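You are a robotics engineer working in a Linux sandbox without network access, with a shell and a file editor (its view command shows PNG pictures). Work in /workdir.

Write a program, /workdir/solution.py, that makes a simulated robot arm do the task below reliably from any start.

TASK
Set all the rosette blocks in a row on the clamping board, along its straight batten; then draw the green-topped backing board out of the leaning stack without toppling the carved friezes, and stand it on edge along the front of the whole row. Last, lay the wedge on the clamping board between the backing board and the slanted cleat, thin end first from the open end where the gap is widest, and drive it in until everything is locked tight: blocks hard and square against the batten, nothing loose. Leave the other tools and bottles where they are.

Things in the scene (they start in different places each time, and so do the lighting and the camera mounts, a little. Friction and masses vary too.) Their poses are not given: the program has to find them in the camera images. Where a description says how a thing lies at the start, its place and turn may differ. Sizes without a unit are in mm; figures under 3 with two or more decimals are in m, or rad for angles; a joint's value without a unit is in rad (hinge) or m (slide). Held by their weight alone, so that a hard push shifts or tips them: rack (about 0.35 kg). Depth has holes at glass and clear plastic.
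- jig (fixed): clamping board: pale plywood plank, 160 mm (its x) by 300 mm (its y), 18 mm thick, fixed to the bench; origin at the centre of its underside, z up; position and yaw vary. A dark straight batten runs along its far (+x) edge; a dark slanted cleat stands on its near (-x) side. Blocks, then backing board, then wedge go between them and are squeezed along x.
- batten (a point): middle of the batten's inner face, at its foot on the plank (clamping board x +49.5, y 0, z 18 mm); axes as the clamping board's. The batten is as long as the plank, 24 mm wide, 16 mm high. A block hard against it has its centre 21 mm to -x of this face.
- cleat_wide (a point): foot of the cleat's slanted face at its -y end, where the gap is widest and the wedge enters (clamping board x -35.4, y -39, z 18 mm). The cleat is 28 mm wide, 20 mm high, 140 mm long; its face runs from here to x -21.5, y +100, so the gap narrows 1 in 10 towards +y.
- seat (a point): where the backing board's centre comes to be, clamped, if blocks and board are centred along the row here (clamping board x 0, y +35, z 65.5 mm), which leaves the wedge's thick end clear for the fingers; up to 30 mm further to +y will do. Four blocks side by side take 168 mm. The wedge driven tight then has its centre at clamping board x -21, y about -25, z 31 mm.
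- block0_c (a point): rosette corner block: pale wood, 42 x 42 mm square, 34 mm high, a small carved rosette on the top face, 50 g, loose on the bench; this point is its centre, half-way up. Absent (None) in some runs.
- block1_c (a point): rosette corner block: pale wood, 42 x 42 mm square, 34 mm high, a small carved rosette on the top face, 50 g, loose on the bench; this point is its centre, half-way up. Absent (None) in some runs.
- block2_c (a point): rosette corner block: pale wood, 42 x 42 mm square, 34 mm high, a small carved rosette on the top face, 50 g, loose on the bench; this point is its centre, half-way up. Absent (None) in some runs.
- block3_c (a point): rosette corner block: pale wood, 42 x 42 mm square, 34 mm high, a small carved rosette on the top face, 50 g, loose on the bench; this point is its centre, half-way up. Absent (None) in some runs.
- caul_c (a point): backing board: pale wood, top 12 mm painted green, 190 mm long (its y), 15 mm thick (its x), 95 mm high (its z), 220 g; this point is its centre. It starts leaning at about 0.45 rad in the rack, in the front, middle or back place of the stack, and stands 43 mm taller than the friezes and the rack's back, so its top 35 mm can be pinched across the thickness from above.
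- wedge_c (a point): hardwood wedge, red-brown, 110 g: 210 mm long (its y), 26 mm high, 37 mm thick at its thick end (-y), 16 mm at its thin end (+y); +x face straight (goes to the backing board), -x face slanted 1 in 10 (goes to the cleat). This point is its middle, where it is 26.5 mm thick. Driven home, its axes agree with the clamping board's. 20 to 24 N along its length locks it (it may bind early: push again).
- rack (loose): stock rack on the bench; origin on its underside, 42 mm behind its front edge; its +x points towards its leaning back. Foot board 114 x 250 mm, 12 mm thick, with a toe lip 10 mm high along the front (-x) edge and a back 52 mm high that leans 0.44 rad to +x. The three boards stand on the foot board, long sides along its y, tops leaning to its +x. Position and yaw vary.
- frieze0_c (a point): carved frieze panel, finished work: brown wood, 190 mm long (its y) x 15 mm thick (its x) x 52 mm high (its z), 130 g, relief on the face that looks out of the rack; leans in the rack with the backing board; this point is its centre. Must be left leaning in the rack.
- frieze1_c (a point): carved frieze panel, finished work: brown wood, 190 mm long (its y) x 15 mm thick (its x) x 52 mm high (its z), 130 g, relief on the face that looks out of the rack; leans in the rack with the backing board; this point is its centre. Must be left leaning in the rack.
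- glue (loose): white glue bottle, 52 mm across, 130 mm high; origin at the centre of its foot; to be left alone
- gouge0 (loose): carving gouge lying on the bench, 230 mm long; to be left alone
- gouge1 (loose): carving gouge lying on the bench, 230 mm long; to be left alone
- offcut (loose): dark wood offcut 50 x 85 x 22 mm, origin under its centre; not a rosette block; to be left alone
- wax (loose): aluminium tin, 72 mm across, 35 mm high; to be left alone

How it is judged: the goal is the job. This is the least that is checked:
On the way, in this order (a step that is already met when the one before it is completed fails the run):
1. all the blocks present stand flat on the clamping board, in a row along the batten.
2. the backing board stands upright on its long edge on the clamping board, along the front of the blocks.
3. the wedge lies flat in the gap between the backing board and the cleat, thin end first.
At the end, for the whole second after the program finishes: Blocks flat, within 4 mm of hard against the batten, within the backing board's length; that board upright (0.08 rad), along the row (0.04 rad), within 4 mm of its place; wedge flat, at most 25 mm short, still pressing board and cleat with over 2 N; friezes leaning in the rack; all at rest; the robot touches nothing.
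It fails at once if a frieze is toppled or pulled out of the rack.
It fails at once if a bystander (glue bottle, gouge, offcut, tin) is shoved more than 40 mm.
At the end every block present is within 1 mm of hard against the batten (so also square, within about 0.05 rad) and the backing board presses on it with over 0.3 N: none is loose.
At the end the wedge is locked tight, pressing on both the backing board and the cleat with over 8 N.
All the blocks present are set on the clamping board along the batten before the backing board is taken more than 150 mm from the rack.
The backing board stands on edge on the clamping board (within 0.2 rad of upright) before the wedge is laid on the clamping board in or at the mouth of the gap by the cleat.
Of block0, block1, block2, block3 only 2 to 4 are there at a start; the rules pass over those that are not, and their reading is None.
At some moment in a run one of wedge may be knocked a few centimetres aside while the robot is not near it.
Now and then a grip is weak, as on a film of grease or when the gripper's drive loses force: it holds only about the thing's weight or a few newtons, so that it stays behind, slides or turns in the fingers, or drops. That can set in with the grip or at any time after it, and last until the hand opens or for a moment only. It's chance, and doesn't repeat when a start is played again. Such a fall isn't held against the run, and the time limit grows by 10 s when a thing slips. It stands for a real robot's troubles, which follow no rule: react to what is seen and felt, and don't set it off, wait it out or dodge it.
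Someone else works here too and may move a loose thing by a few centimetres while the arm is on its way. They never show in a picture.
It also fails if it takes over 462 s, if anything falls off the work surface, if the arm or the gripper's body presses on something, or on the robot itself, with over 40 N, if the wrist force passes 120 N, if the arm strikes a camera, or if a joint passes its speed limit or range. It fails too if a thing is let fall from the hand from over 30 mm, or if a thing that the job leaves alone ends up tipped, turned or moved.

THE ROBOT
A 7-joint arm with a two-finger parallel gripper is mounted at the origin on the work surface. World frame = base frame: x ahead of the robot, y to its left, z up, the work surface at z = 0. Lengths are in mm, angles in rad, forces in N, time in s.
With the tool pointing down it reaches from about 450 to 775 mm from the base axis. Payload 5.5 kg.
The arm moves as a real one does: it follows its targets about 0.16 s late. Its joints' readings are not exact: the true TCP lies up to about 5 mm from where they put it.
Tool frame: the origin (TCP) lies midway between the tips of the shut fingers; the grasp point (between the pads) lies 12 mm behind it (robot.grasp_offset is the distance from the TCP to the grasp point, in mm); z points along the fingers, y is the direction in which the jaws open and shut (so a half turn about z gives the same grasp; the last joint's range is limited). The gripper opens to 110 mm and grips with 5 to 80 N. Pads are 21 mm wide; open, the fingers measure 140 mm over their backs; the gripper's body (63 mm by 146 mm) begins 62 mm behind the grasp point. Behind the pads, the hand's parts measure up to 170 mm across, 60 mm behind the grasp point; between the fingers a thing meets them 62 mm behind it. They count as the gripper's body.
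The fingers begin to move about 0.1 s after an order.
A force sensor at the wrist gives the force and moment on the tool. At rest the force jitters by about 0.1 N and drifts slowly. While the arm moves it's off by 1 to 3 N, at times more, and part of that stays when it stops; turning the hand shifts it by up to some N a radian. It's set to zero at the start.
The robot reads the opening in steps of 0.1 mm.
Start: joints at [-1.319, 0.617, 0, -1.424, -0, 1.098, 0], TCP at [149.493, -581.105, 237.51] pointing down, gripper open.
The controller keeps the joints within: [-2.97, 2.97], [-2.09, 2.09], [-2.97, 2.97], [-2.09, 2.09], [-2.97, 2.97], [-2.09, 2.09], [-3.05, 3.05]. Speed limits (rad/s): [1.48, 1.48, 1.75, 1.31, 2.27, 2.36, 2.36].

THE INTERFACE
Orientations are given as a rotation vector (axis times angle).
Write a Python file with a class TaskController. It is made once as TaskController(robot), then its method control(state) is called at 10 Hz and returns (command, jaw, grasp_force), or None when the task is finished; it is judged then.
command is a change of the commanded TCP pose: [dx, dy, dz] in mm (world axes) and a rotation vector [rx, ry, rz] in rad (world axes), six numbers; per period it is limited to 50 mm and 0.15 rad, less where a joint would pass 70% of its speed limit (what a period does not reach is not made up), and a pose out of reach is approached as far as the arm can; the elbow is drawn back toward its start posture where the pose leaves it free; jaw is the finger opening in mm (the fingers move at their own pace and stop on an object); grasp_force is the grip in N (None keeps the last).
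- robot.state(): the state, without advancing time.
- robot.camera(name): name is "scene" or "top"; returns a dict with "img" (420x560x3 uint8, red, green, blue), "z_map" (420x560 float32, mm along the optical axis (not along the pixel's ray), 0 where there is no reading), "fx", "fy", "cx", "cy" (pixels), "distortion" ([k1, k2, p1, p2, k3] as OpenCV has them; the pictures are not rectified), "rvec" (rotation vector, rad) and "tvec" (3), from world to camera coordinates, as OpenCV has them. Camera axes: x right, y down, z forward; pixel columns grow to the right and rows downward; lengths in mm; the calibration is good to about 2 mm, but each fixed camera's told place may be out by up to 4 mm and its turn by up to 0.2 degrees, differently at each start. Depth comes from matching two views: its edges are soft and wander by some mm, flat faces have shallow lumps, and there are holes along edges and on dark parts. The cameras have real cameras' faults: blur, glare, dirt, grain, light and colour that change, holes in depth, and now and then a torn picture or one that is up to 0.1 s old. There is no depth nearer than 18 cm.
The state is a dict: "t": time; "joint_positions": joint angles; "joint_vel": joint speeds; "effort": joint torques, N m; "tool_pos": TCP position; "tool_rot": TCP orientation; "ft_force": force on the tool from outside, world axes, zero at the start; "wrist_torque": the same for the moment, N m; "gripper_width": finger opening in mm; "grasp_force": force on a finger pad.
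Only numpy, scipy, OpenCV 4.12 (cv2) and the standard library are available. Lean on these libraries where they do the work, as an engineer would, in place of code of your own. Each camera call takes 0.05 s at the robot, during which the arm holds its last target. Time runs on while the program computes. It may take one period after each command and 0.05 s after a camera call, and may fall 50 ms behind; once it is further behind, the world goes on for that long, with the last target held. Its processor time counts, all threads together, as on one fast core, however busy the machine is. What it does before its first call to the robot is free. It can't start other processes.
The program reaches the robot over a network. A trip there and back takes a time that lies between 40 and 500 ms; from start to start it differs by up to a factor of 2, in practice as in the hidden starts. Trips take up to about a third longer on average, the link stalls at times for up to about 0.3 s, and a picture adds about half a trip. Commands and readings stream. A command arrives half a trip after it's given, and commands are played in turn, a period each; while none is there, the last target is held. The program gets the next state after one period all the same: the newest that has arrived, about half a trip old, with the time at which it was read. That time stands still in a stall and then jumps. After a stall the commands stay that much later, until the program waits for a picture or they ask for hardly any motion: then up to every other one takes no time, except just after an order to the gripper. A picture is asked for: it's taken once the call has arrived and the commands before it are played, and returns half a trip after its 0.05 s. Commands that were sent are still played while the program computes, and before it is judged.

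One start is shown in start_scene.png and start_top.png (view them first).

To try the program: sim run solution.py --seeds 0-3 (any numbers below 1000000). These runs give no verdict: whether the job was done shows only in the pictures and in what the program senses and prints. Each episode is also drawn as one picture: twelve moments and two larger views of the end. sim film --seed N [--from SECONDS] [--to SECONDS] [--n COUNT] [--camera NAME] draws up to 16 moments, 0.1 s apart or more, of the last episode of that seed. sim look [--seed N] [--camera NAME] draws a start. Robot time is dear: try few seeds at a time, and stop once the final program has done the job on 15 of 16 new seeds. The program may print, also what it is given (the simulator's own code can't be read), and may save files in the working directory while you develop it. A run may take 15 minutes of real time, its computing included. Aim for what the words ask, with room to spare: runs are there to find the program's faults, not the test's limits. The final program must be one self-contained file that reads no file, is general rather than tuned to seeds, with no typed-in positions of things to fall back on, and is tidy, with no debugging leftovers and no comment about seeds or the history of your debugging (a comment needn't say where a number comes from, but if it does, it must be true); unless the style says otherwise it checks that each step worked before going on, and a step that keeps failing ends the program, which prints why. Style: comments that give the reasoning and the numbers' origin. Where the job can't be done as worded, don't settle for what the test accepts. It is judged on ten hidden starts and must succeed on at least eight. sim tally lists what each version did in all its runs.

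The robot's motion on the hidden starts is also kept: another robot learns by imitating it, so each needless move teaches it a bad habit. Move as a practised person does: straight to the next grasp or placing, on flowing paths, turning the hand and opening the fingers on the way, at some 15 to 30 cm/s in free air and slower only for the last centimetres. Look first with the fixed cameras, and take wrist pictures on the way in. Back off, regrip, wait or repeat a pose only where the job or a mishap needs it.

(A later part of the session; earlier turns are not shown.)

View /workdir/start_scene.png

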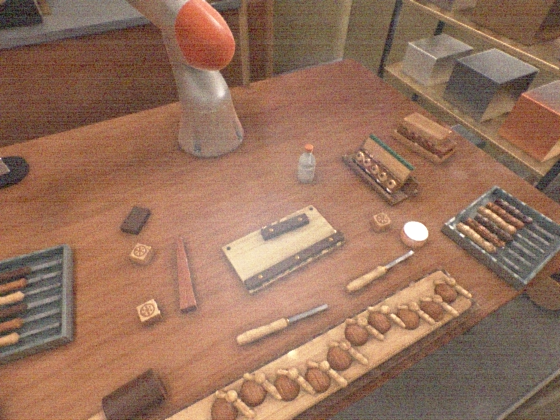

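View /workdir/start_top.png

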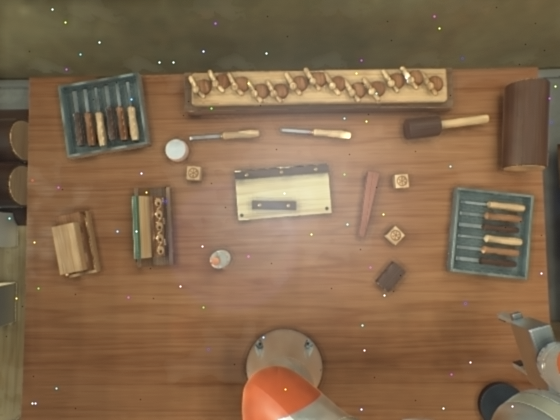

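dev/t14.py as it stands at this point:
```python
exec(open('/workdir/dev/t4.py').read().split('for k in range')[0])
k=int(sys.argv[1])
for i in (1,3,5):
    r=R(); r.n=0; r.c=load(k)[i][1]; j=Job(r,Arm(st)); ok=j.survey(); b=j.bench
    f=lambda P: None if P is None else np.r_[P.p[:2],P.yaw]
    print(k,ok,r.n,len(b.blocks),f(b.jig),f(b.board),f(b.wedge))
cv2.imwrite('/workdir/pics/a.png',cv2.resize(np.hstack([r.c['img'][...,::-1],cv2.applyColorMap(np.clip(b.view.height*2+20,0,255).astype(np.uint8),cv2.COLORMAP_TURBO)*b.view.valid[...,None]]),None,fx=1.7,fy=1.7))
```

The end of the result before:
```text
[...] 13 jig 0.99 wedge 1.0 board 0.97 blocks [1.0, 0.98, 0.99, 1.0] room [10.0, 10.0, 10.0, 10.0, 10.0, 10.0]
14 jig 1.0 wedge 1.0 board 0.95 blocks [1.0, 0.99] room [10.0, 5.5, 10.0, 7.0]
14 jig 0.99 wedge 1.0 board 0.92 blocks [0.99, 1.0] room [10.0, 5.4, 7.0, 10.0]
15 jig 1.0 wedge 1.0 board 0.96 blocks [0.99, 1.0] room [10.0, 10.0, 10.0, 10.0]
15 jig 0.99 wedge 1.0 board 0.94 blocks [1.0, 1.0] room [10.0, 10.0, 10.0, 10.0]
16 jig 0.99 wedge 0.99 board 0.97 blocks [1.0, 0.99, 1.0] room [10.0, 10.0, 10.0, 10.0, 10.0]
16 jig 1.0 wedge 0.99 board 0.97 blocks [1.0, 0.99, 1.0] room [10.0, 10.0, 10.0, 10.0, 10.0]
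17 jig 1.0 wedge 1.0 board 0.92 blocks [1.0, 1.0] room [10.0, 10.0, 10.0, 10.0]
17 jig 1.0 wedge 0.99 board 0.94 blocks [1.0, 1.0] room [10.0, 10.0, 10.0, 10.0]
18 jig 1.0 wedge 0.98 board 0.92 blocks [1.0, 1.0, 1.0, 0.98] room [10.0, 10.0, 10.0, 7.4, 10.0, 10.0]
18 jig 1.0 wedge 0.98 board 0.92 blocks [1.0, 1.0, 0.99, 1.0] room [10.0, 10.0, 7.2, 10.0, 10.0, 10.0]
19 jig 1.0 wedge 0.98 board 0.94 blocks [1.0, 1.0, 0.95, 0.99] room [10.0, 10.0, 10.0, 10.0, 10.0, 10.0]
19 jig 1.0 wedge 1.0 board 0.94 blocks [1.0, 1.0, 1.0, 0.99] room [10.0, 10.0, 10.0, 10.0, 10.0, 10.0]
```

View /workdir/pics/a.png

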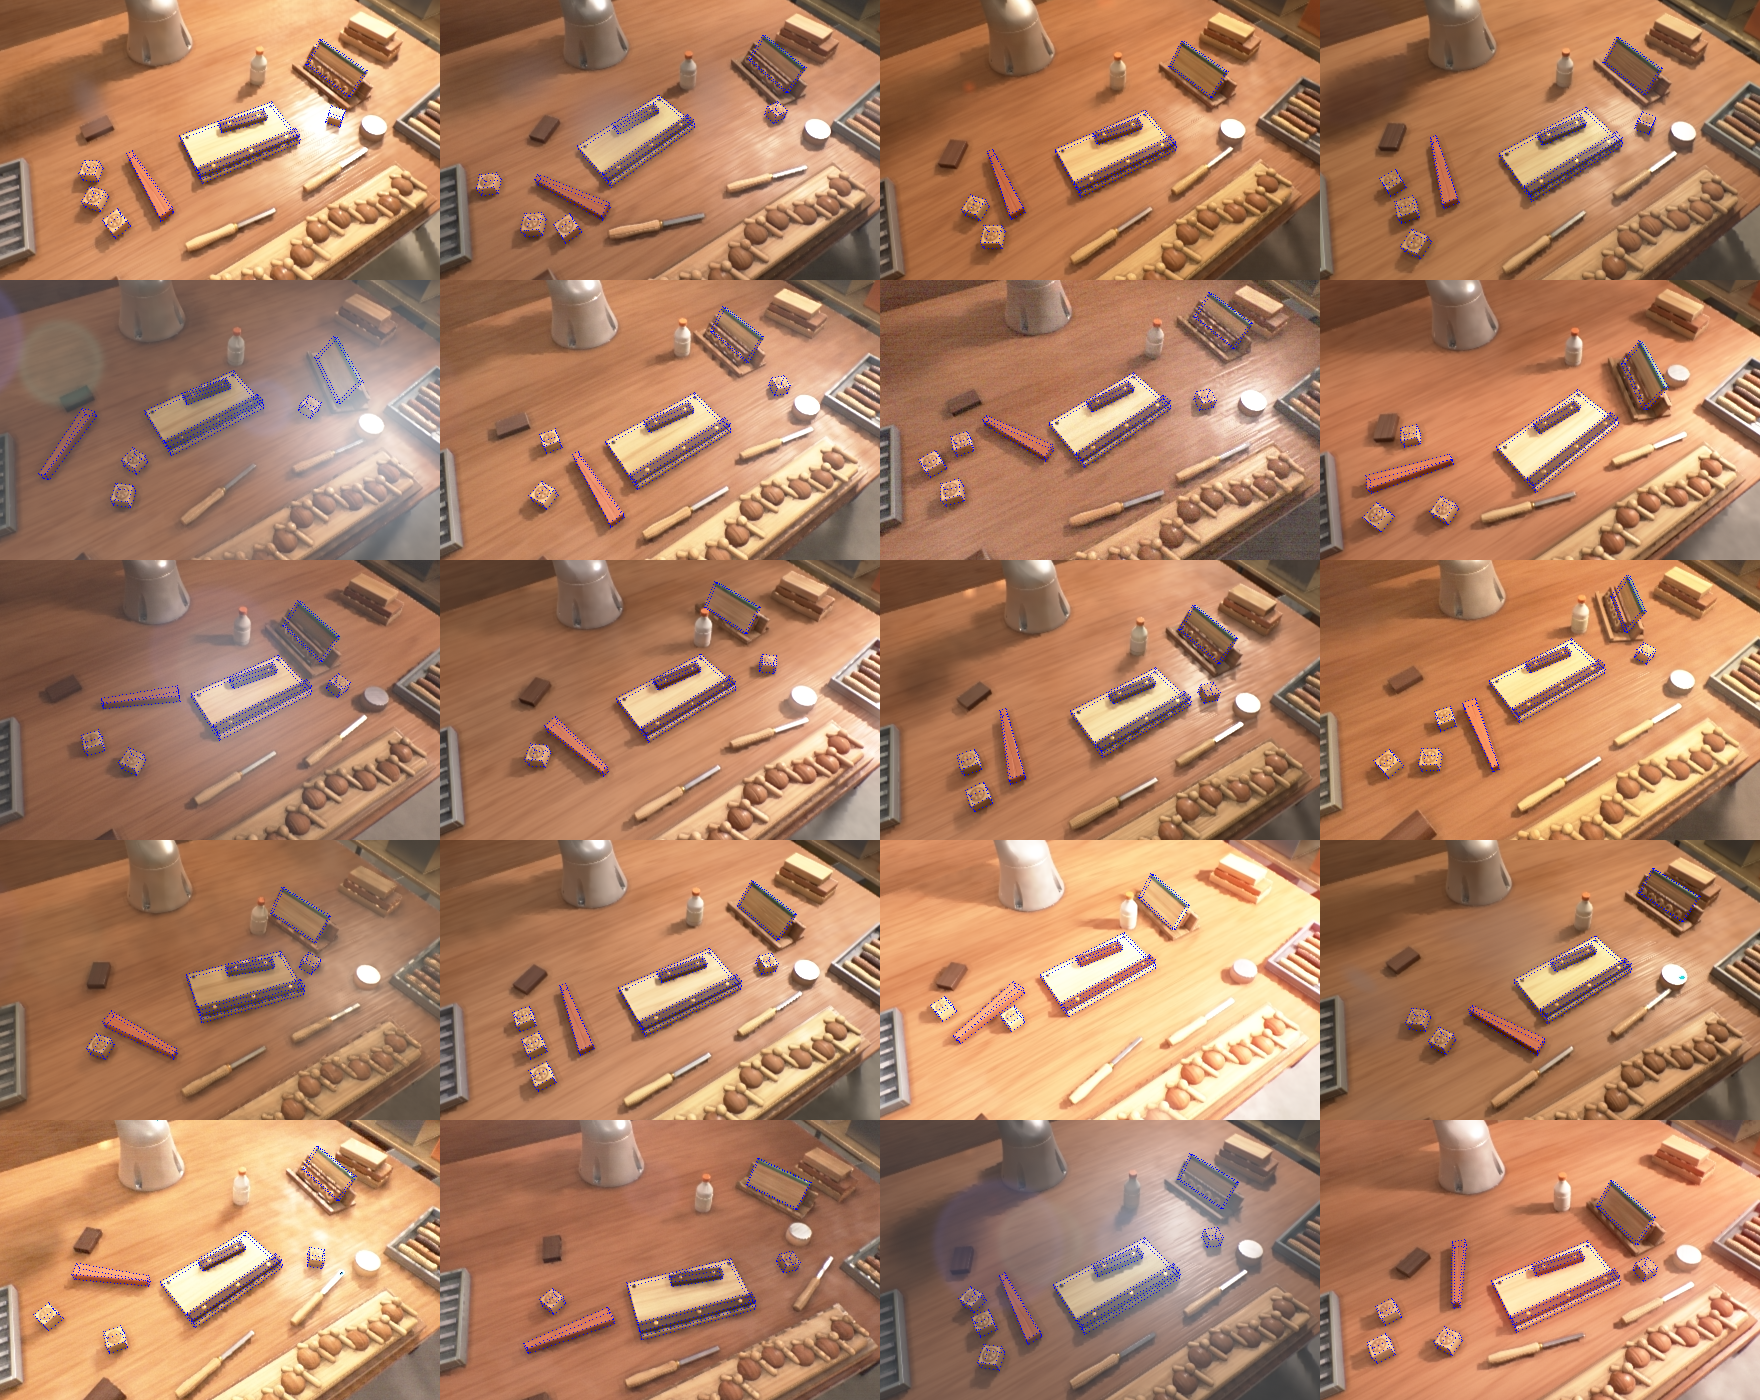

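```bash
cd /workdir && sim run solution.py --seeds 203; sim run solution.py --seeds 400-403
```

```text
seed 203: ran (66.48 s, 1.28 s of it while the program computed)
  peaks (forces smoothed over 0.04 s; joint_speed as a share of its limit): {'wrist_N': 37.16, 'joint_speed': 0.54}; upsets: ['block0 was moved 23 mm at 2.7 s', 'wedge knocked at 26.9 s']
  printed:
    8.7 s, set block: the load slipped out of the fingers
    2 blocks are clamped; the wedge is 0.8 mm from its nominal place.
seed 203 drawn, picture: /workdir/pics/film_73_203.png
1 run
seed 400: ran (52.82 s, 1.02 s of it while the program computed)
  peaks (forces smoothed over 0.04 s; joint_speed as a share of its limit): {'wrist_N': 36.17, 'joint_speed': 0.53}; upsets: ['wedge knocked at 25.2 s']
  printed:
    2 blocks are clamped; the wedge is 0.3 mm from its nominal place.
seed 401: ran (57.26 s, 1.03 s of it while the program computed)
  peaks (forces smoothed over 0.04 s; joint_speed as a share of its limit): {'wrist_N': 36.08, 'joint_speed': 0.51}; upsets: ['block0 was moved 19 mm at 2.9 s']
  printed:
    2 blocks are clamped; the wedge is 0.3 mm from its nominal place.
seed 402: ran (56.13 s, 0.96 s of it while the program computed)
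  peaks (forces smoothed over 0.04 s; joint_speed as a share of its limit): {'wrist_N': 35.12, 'joint_speed': 0.54}; upsets: ['block2 was moved 20 mm at 2.8 s']
  printed:
    2 blocks are clamped; the wedge is 1.1 mm from its nominal place.
seed 403: ran (71.93 s, 1.39 s of it while the program computed)
  peaks (forces smoothed over 0.04 s; joint_speed as a share of its limit): {'wrist_N': 36.03, 'joint_speed': 0.53}; upsets: ['block0 was moved 28 mm at 2.6 s', 'wedge knocked at 18.9 s']
  printed:
    4 blocks are clamped; the wedge is 1.0 mm from its nominal place.
seed 400 drawn, picture: /workdir/pics/film_77_400.png
seed 401 drawn, picture: /workdir/pics/film_77_401.png
seed 402 drawn, picture: /workdir/pics/film_77_402.png
seed 403 drawn, picture: /workdir/pics/film_77_403.png
4 run
```

```bash
cd /workdir && cat > dev/ends.py <<'E'
import sys,glob,os,cv2,numpy as np
rows=[]
for s in sys.argv[1:]:
    im=cv2.imread(max(glob.glob('/workdir/pics/film_*_%s.png'%s),key=os.path.getmtime))
    r=np.hstack([cv2.resize(im[40:225,30:300],(526,360)),im[740:1100,40:520],im[765:1125,680:1160]])
    cv2.putText(r,s,(5,25),0,.9,(0,255,255),2); rows.append(r)
cv2.imwrite('/workdir/pics/a.png',np.vstack(rows))
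E
python3 dev/ends.py 203 400 401 402 403
```

View /workdir/pics/a.png

```bash
cd /workdir && sim run solution.py --seeds 404-407
```

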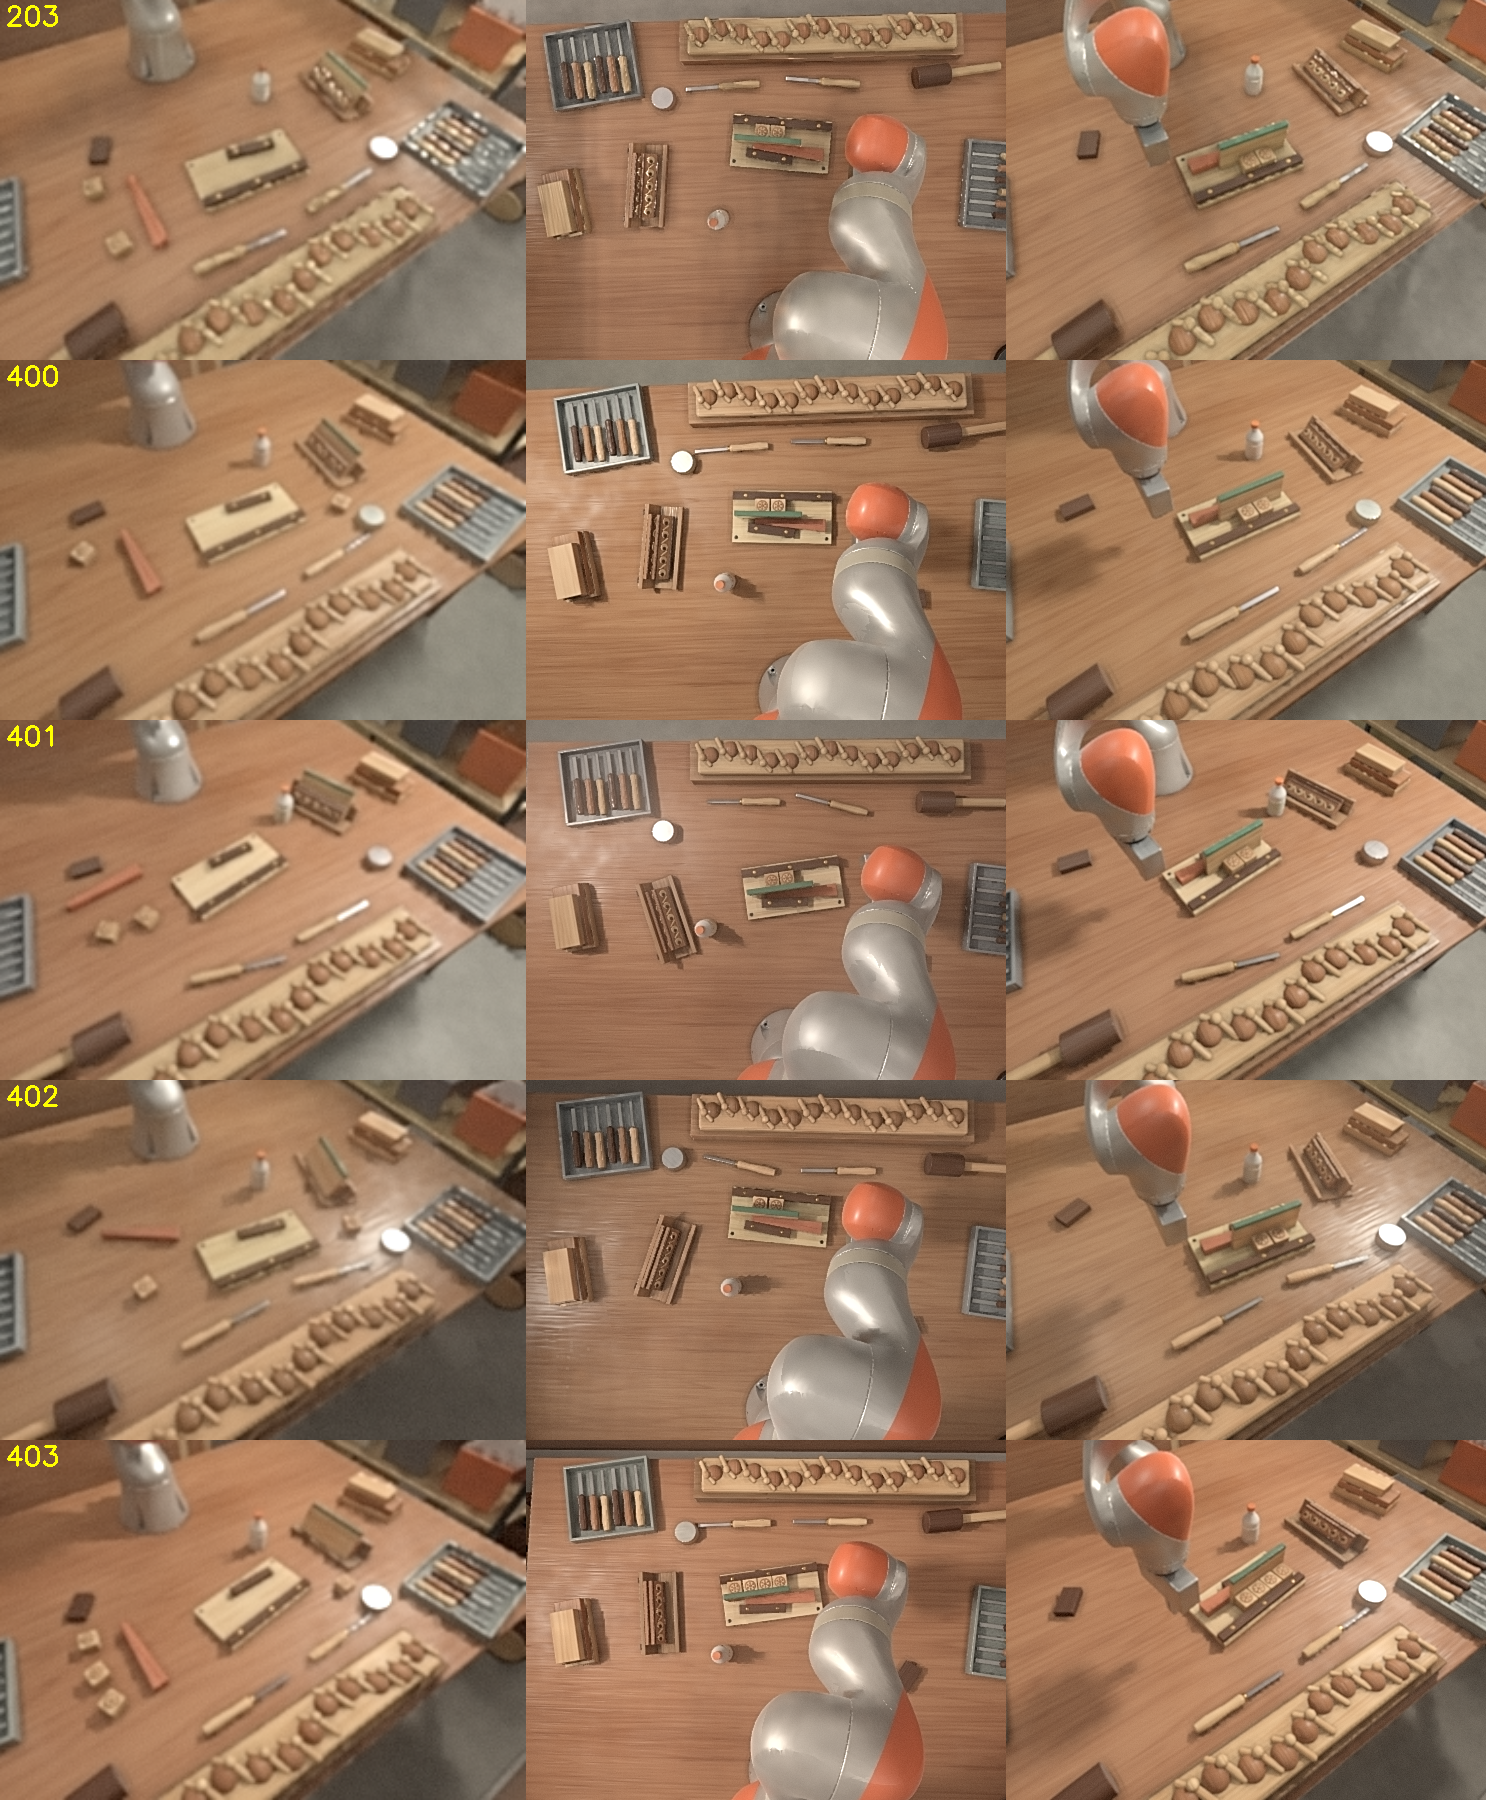

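```text
seed 404: ran (65.98 s, 1.32 s of it while the program computed)
  peaks (forces smoothed over 0.04 s; joint_speed as a share of its limit): {'wrist_N': 37.28, 'joint_speed': 0.54}; upsets: ['block0 was moved 27 mm at 2.6 s', 'wedge knocked at 36.3 s']
  printed:
    3 blocks are clamped; the wedge is 0.4 mm from its nominal place.
seed 405: ran (63.78 s, 1.7 s of it while the program computed)
  peaks (forces smoothed over 0.04 s; joint_speed as a share of its limit): {'wrist_N': 35.46, 'joint_speed': 0.51}; upsets: ['wedge knocked at 37.2 s']
  printed:
    3 blocks are clamped; the wedge is 0.6 mm from its nominal place.
seed 406: ran (62.35 s, 1.49 s of it while the program computed)
  peaks (forces smoothed over 0.04 s; joint_speed as a share of its limit): {'wrist_N': 36.22, 'joint_speed': 0.52}; upsets: ['wedge knocked at 24.7 s']
  printed:
    3 blocks are clamped; the wedge is 0.9 mm from its nominal place.
seed 407: ran (63.9 s, 1.4 s of it while the program computed)
  peaks (forces smoothed over 0.04 s; joint_speed as a share of its limit): {'wrist_N': 34.83, 'joint_speed': 0.52}; upsets: ['wedge knocked at 23.8 s']
  printed:
    3 blocks are clamped; the wedge is 0.1 mm from its nominal place.
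seed 404 drawn, picture: /workdir/pics/film_81_404.png
seed 405 drawn, picture: /workdir/pics/film_81_405.png
seed 406 drawn, picture: /workdir/pics/film_81_406.png
seed 407 drawn, picture: /workdir/pics/film_81_407.png
4 run
```

```bash
cd /workdir && sim run solution.py --seeds 408-411; python3 dev/ends.py 404 405 406 407; cp pics/a.png pics/b.png; python3 dev/ends.py 408 409 410 411
```

View /workdir/pics/b.png

View /workdir/pics/a.png

```text
seed 408: ran (56.43 s, 0.97 s of it while the program computed)
  peaks (forces smoothed over 0.04 s; joint_speed as a share of its limit): {'wrist_N': 36.09, 'joint_speed': 0.53}; upsets: ['block1 was moved 26 mm at 2.2 s', 'wedge knocked at 54.2 s']
  printed:
    2 blocks are clamped; the wedge is 1.0 mm from its nominal place.
seed 409: ran (70.0 s, 1.22 s of it while the program computed)
  peaks (forces smoothed over 0.04 s; joint_speed as a share of its limit): {'wrist_N': 34.99, 'joint_speed': 0.5}
  printed:
    4 blocks are clamped; the wedge is 0.6 mm from its nominal place.
seed 410: ran (57.91 s, 1.09 s of it while the program computed)
  peaks (forces smoothed over 0.04 s; joint_speed as a share of its limit): {'wrist_N': 36.39, 'joint_speed': 0.52}; upsets: ['wedge knocked at 32.3 s']
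  printed:
    2 blocks are clamped; the wedge is 0.8 mm from its nominal place.
seed 411: ran (76.13 s, 2.24 s of it while the program computed)
  peaks (forces smoothed over 0.04 s; joint_speed as a share of its limit): {'wrist_N': 36.31, 'joint_speed': 0.51}; upsets: ['block1 was moved 29 mm at 3.0 s', 'wedge knocked at 32.2 s']
  printed:
    7.1 s, set block: the load slipped out of the fingers
    40.0 s, stand board: the load slipped out of the fingers
    3 blocks are clamped; the wedge is 0.4 mm from its nominal place.
seed 408 drawn, picture: /workdir/pics/film_85_408.png
seed 409 drawn, picture: /workdir/pics/film_85_409.png
seed 410 drawn, picture: /workdir/pics/film_85_410.png
seed 411 drawn, picture: /workdir/pics/film_85_411.png
4 run
```

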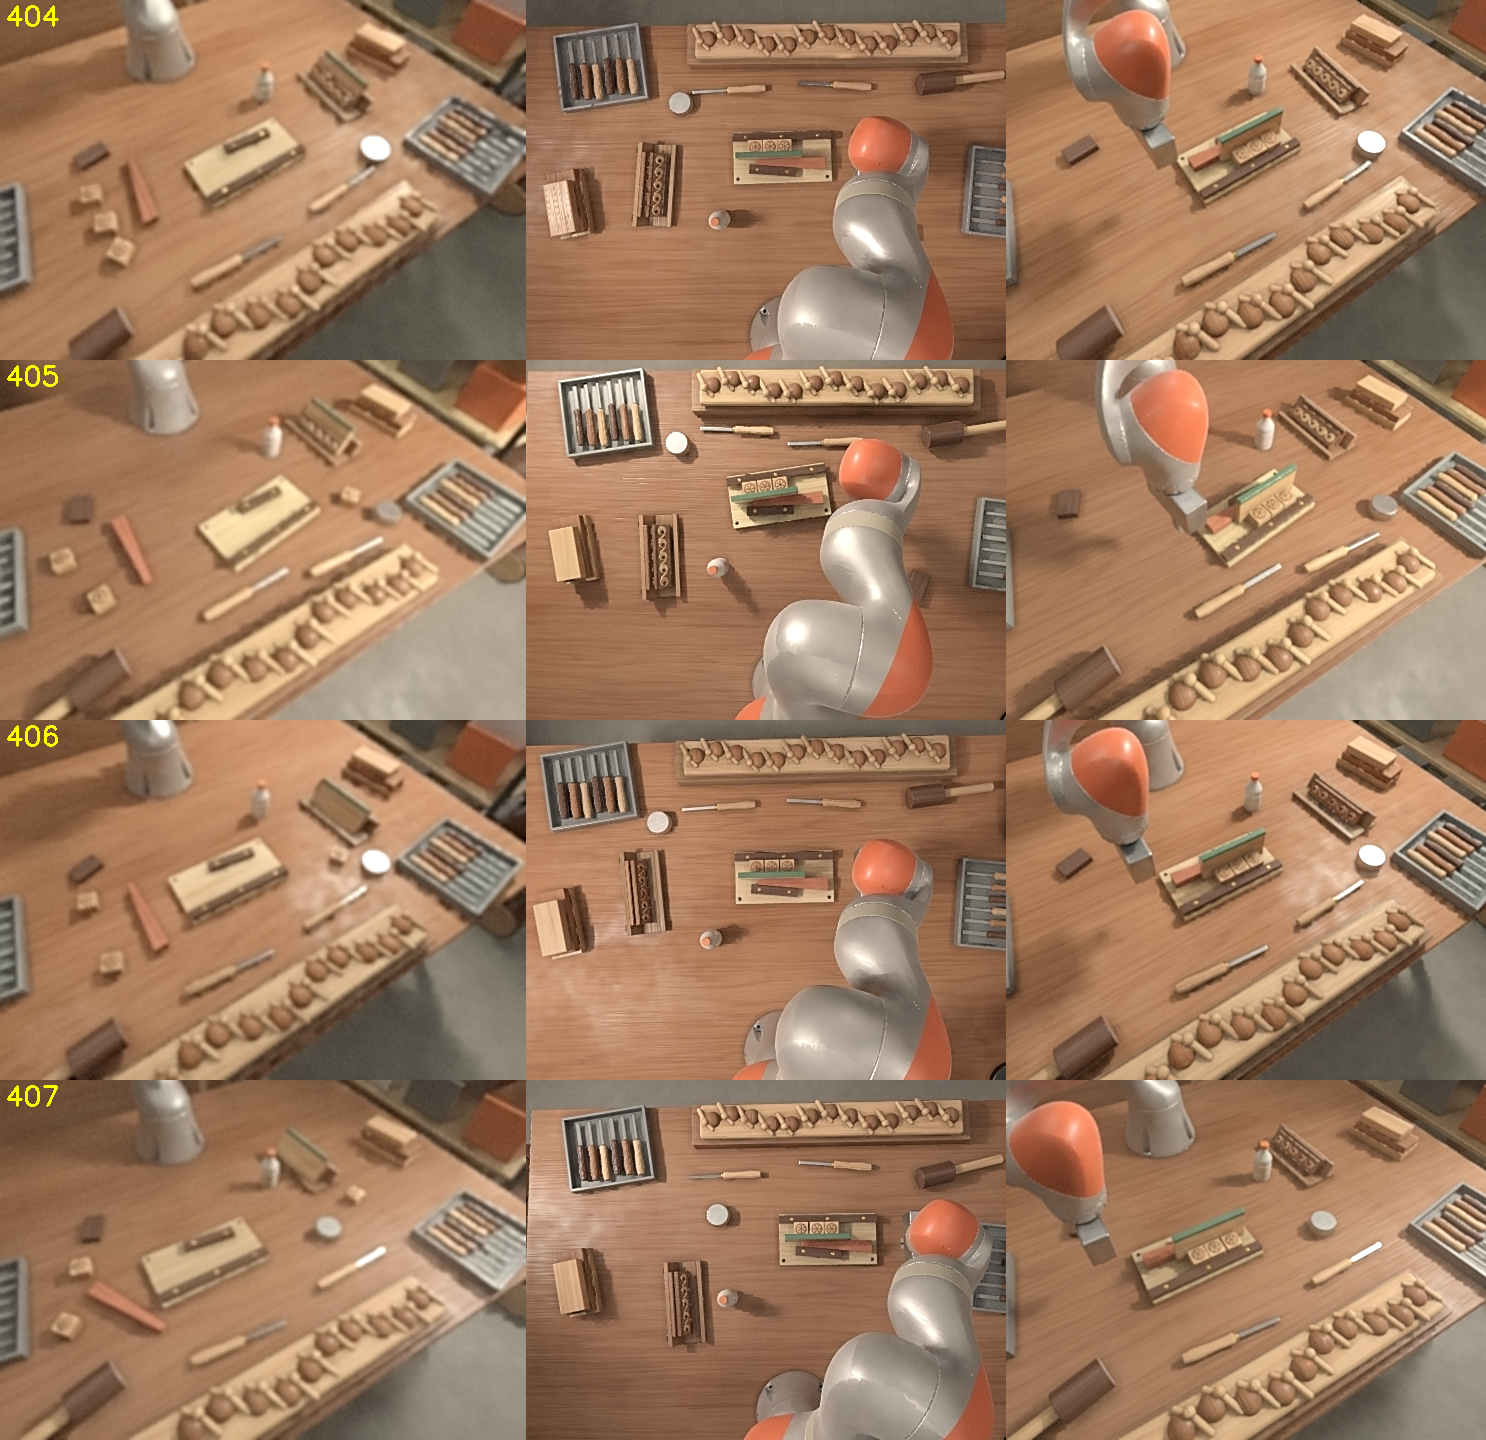

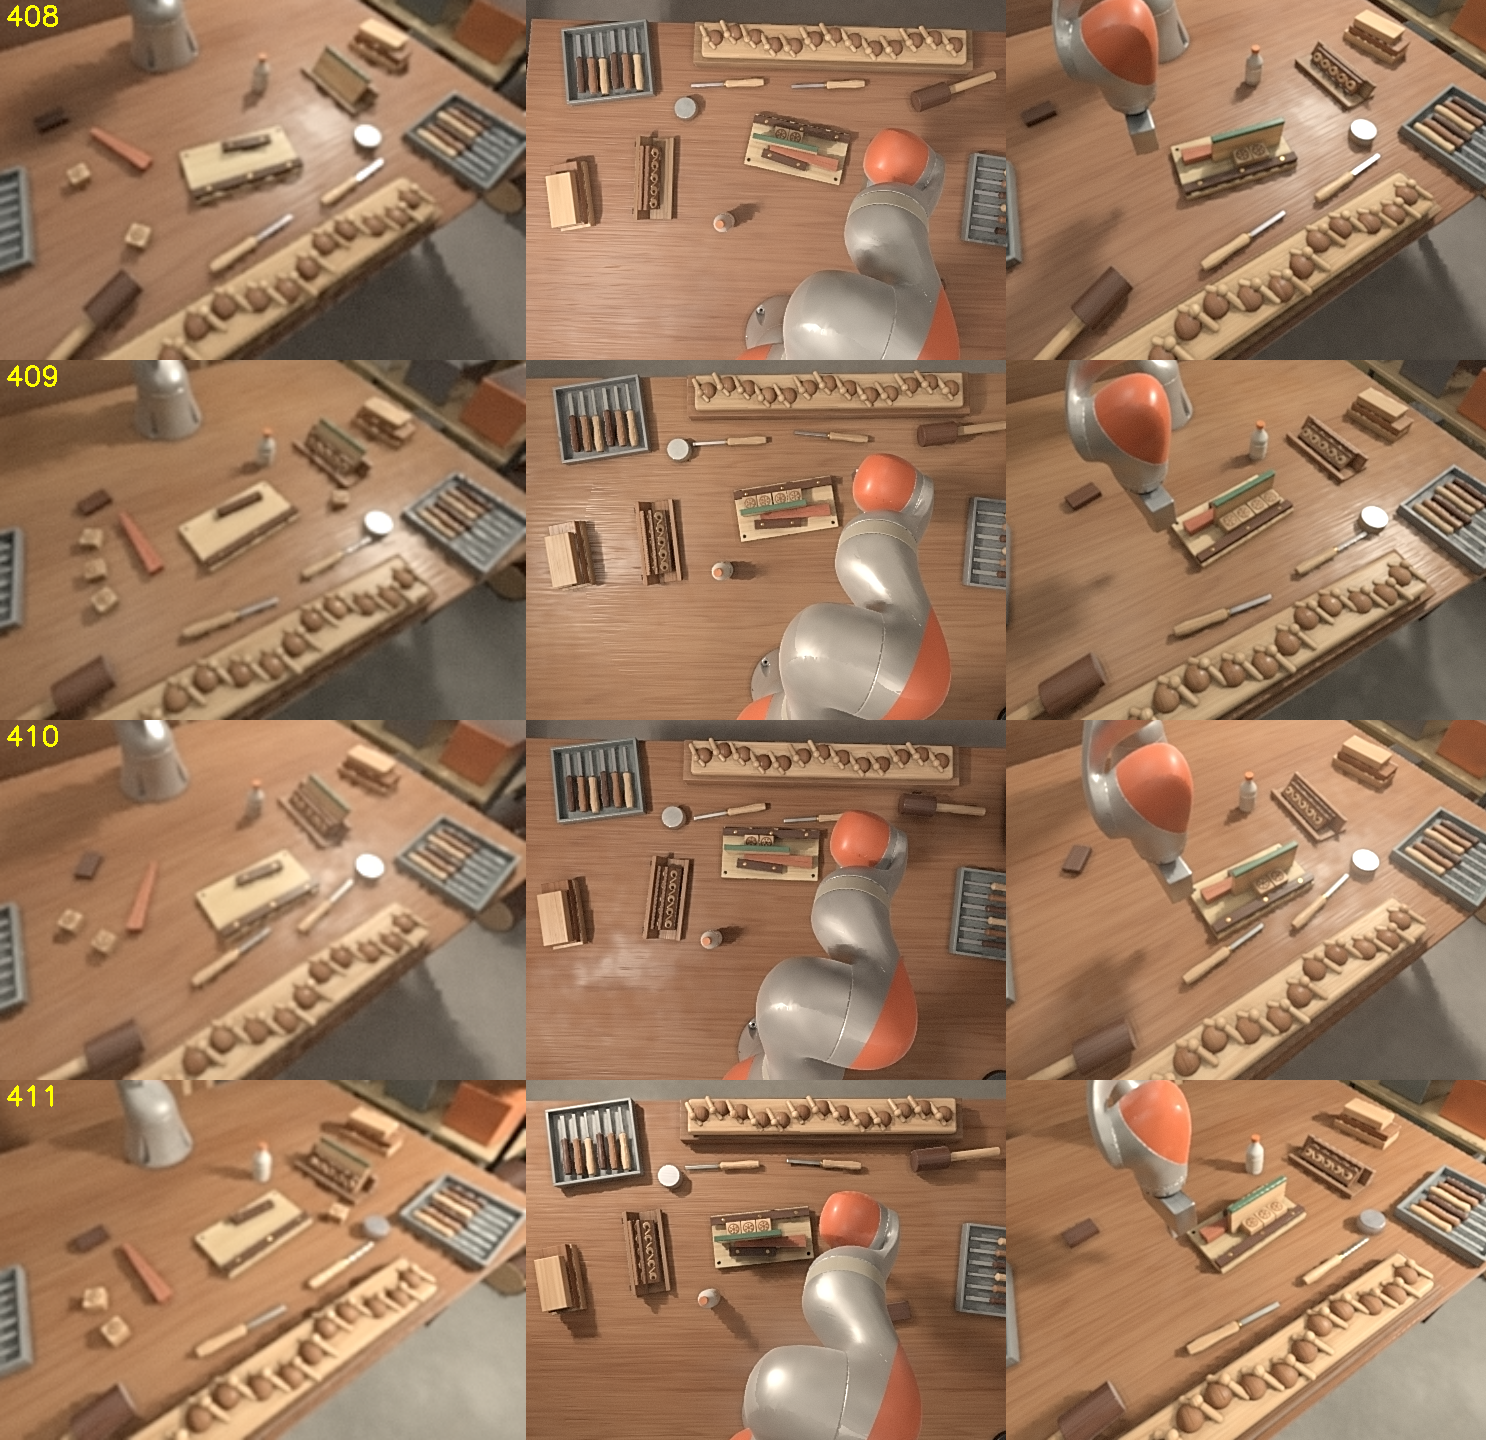

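```bash
cd /workdir && sim run solution.py --seeds 412-415; python3 dev/ends.py 412 413 414 415; sim tally | tail -9
```

View /workdir/pics/a.png

```text
seed 412: ran (55.79 s, 1.12 s of it while the program computed)
  peaks (forces smoothed over 0.04 s; joint_speed as a share of its limit): {'wrist_N': 36.12, 'joint_speed': 0.54}; upsets: ['wedge knocked at 9.3 s']
  printed:
    2 blocks are clamped; the wedge is 0.9 mm from its nominal place.
seed 413: ran (57.35 s, 1.22 s of it while the program computed)
  peaks (forces smoothed over 0.04 s; joint_speed as a share of its limit): {'wrist_N': 37.61, 'joint_speed': 0.46}; upsets: ['block1 was moved 29 mm at 2.7 s']
  printed:
    2 blocks are clamped; the wedge is 0.3 mm from its nominal place.
seed 414: ran (63.2 s, 1.53 s of it while the program computed)
  peaks (forces smoothed over 0.04 s; joint_speed as a share of its limit): {'wrist_N': 35.54, 'joint_speed': 0.53}; upsets: ['wedge knocked at 7.9 s']
  printed:
    3 blocks are clamped; the wedge is 0.5 mm from its nominal place.
seed 415: ran (73.26 s, 1.63 s of it while the program computed)
  peaks (forces smoothed over 0.04 s; joint_speed as a share of its limit): {'wrist_N': 36.87, 'joint_speed': 0.5}; upsets: ['wedge knocked at 36.1 s']
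  printed:
    4 blocks are clamped; the wedge is 0.4 mm from its nominal place.
seed 412 drawn, picture: /workdir/pics/film_89_412.png
seed 413 drawn, picture: /workdir/pics/film_89_413.png
seed 414 drawn, picture: /workdir/pics/film_89_414.png
seed 415 drawn, picture: /workdir/pics/film_89_415.png
4 run
version 12, dev/run2.py: 1 runs, on seeds 5; peak wrist force 41 N, highest fall 4 mm, largest shift of a thing to be left alone 0 mm
version 13, dev/run2.py: 1 runs, on seeds 5; peak wrist force 34 N, highest fall 50 mm, largest shift of a thing to be left alone 0 mm
version 14, solution.py: 12 runs, on seeds 100-111; peak wrist force 39 N, highest fall 0 mm, largest shift of a thing to be left alone 0 mm
version 15, dev/run2.py: 2 runs, on seeds 105-106; peak wrist force 34 N, highest fall 0 mm, largest shift of a thing to be left alone 0 mm
version 16, dev/run.py: 1 runs, on seeds 108; peak wrist force 12 N, highest fall 0 mm, largest shift of a thing to be left alone 0 mm
version 17, dev/run.py: 1 runs, on seeds 108; peak wrist force 37 N, highest fall 0 mm, largest shift of a thing to be left alone 0 mm
version 18, solution.py: 4 runs, on seeds 200-203; peak wrist force 36 N, highest fall 8 mm, largest shift of a thing to be left alone 0 mm
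version 19, dev/grab2.py: 20 runs, on seeds 300-319; peak wrist force 0 N, highest fall 0 mm, largest shift of a thing to be left alone 0 mm
version 20, solution.py as it stands: 17 runs, on seeds 203,400-415; peak wrist force 38 N, highest fall 0 mm, largest shift of a thing to be left alone 0 mm
```

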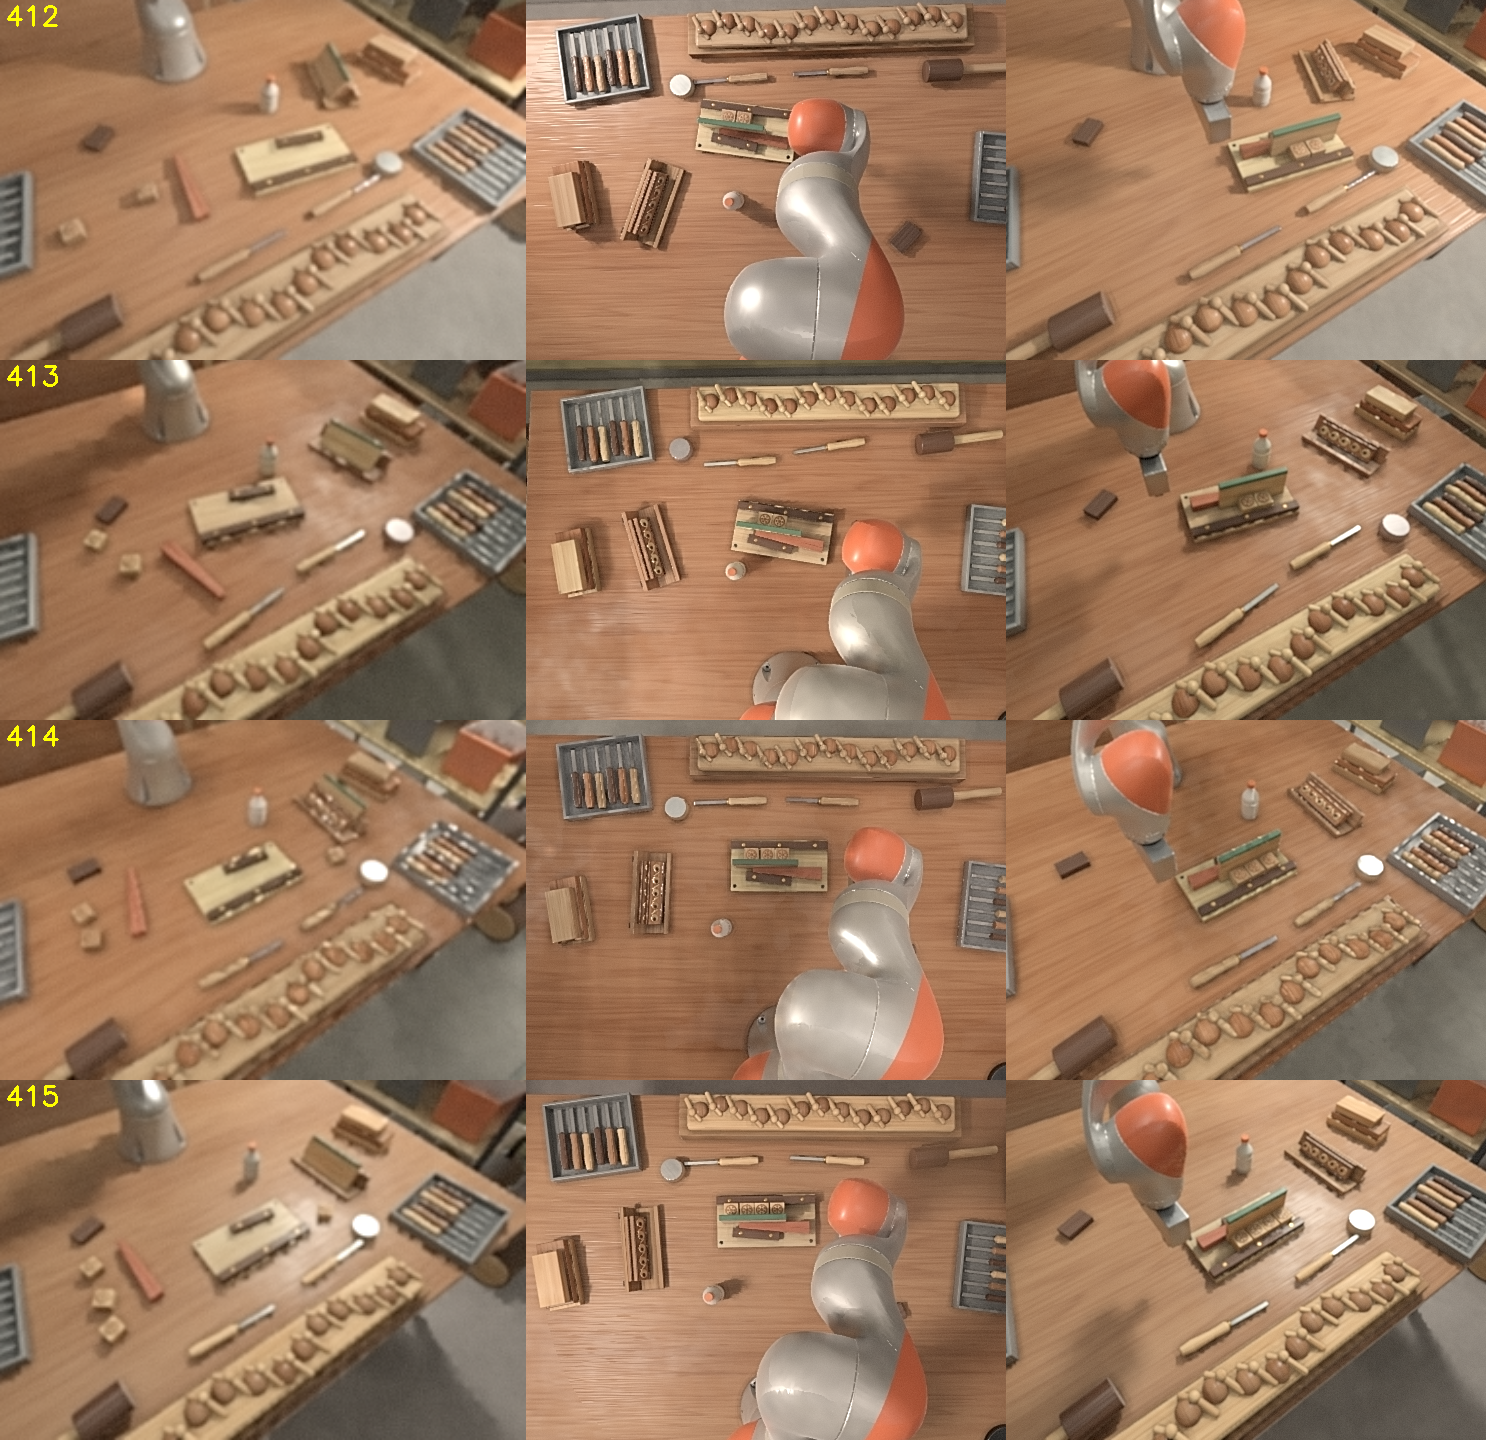

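```bash
cd /workdir && grep -niE 'seed|debug|todo|pickle|open\(|fixed bug' solution.py; grep -nE '^(import|from)|print\(' solution.py; wc -l solution.py; sim tally | tail -1
```

```text
14:from collections import Counter, namedtuple
16:import cv2
17:import numpy as np
18:from scipy.optimize import least_squares
19:from scipy.spatial.transform import Rotation
919:                print(f"Giving up: the step '{name}' keeps failing.")
925:                print(f"{self.arm.state['t']:.1f} s, {name}: {mishap}")
956:        print("Giving up: the clamping board, two blocks, the backing board and the wedge were not all seen.")
1321:        print(f"{bench.block_count} blocks are clamped; the wedge is {abs(short):.1f} mm from its nominal place.")
1418 solution.py
version 20, solution.py as it stands: 17 runs, on seeds 203,400-415; peak wrist force 38 N, highest fall 0 mm, largest shift of a thing to be left alone 0 mm
```

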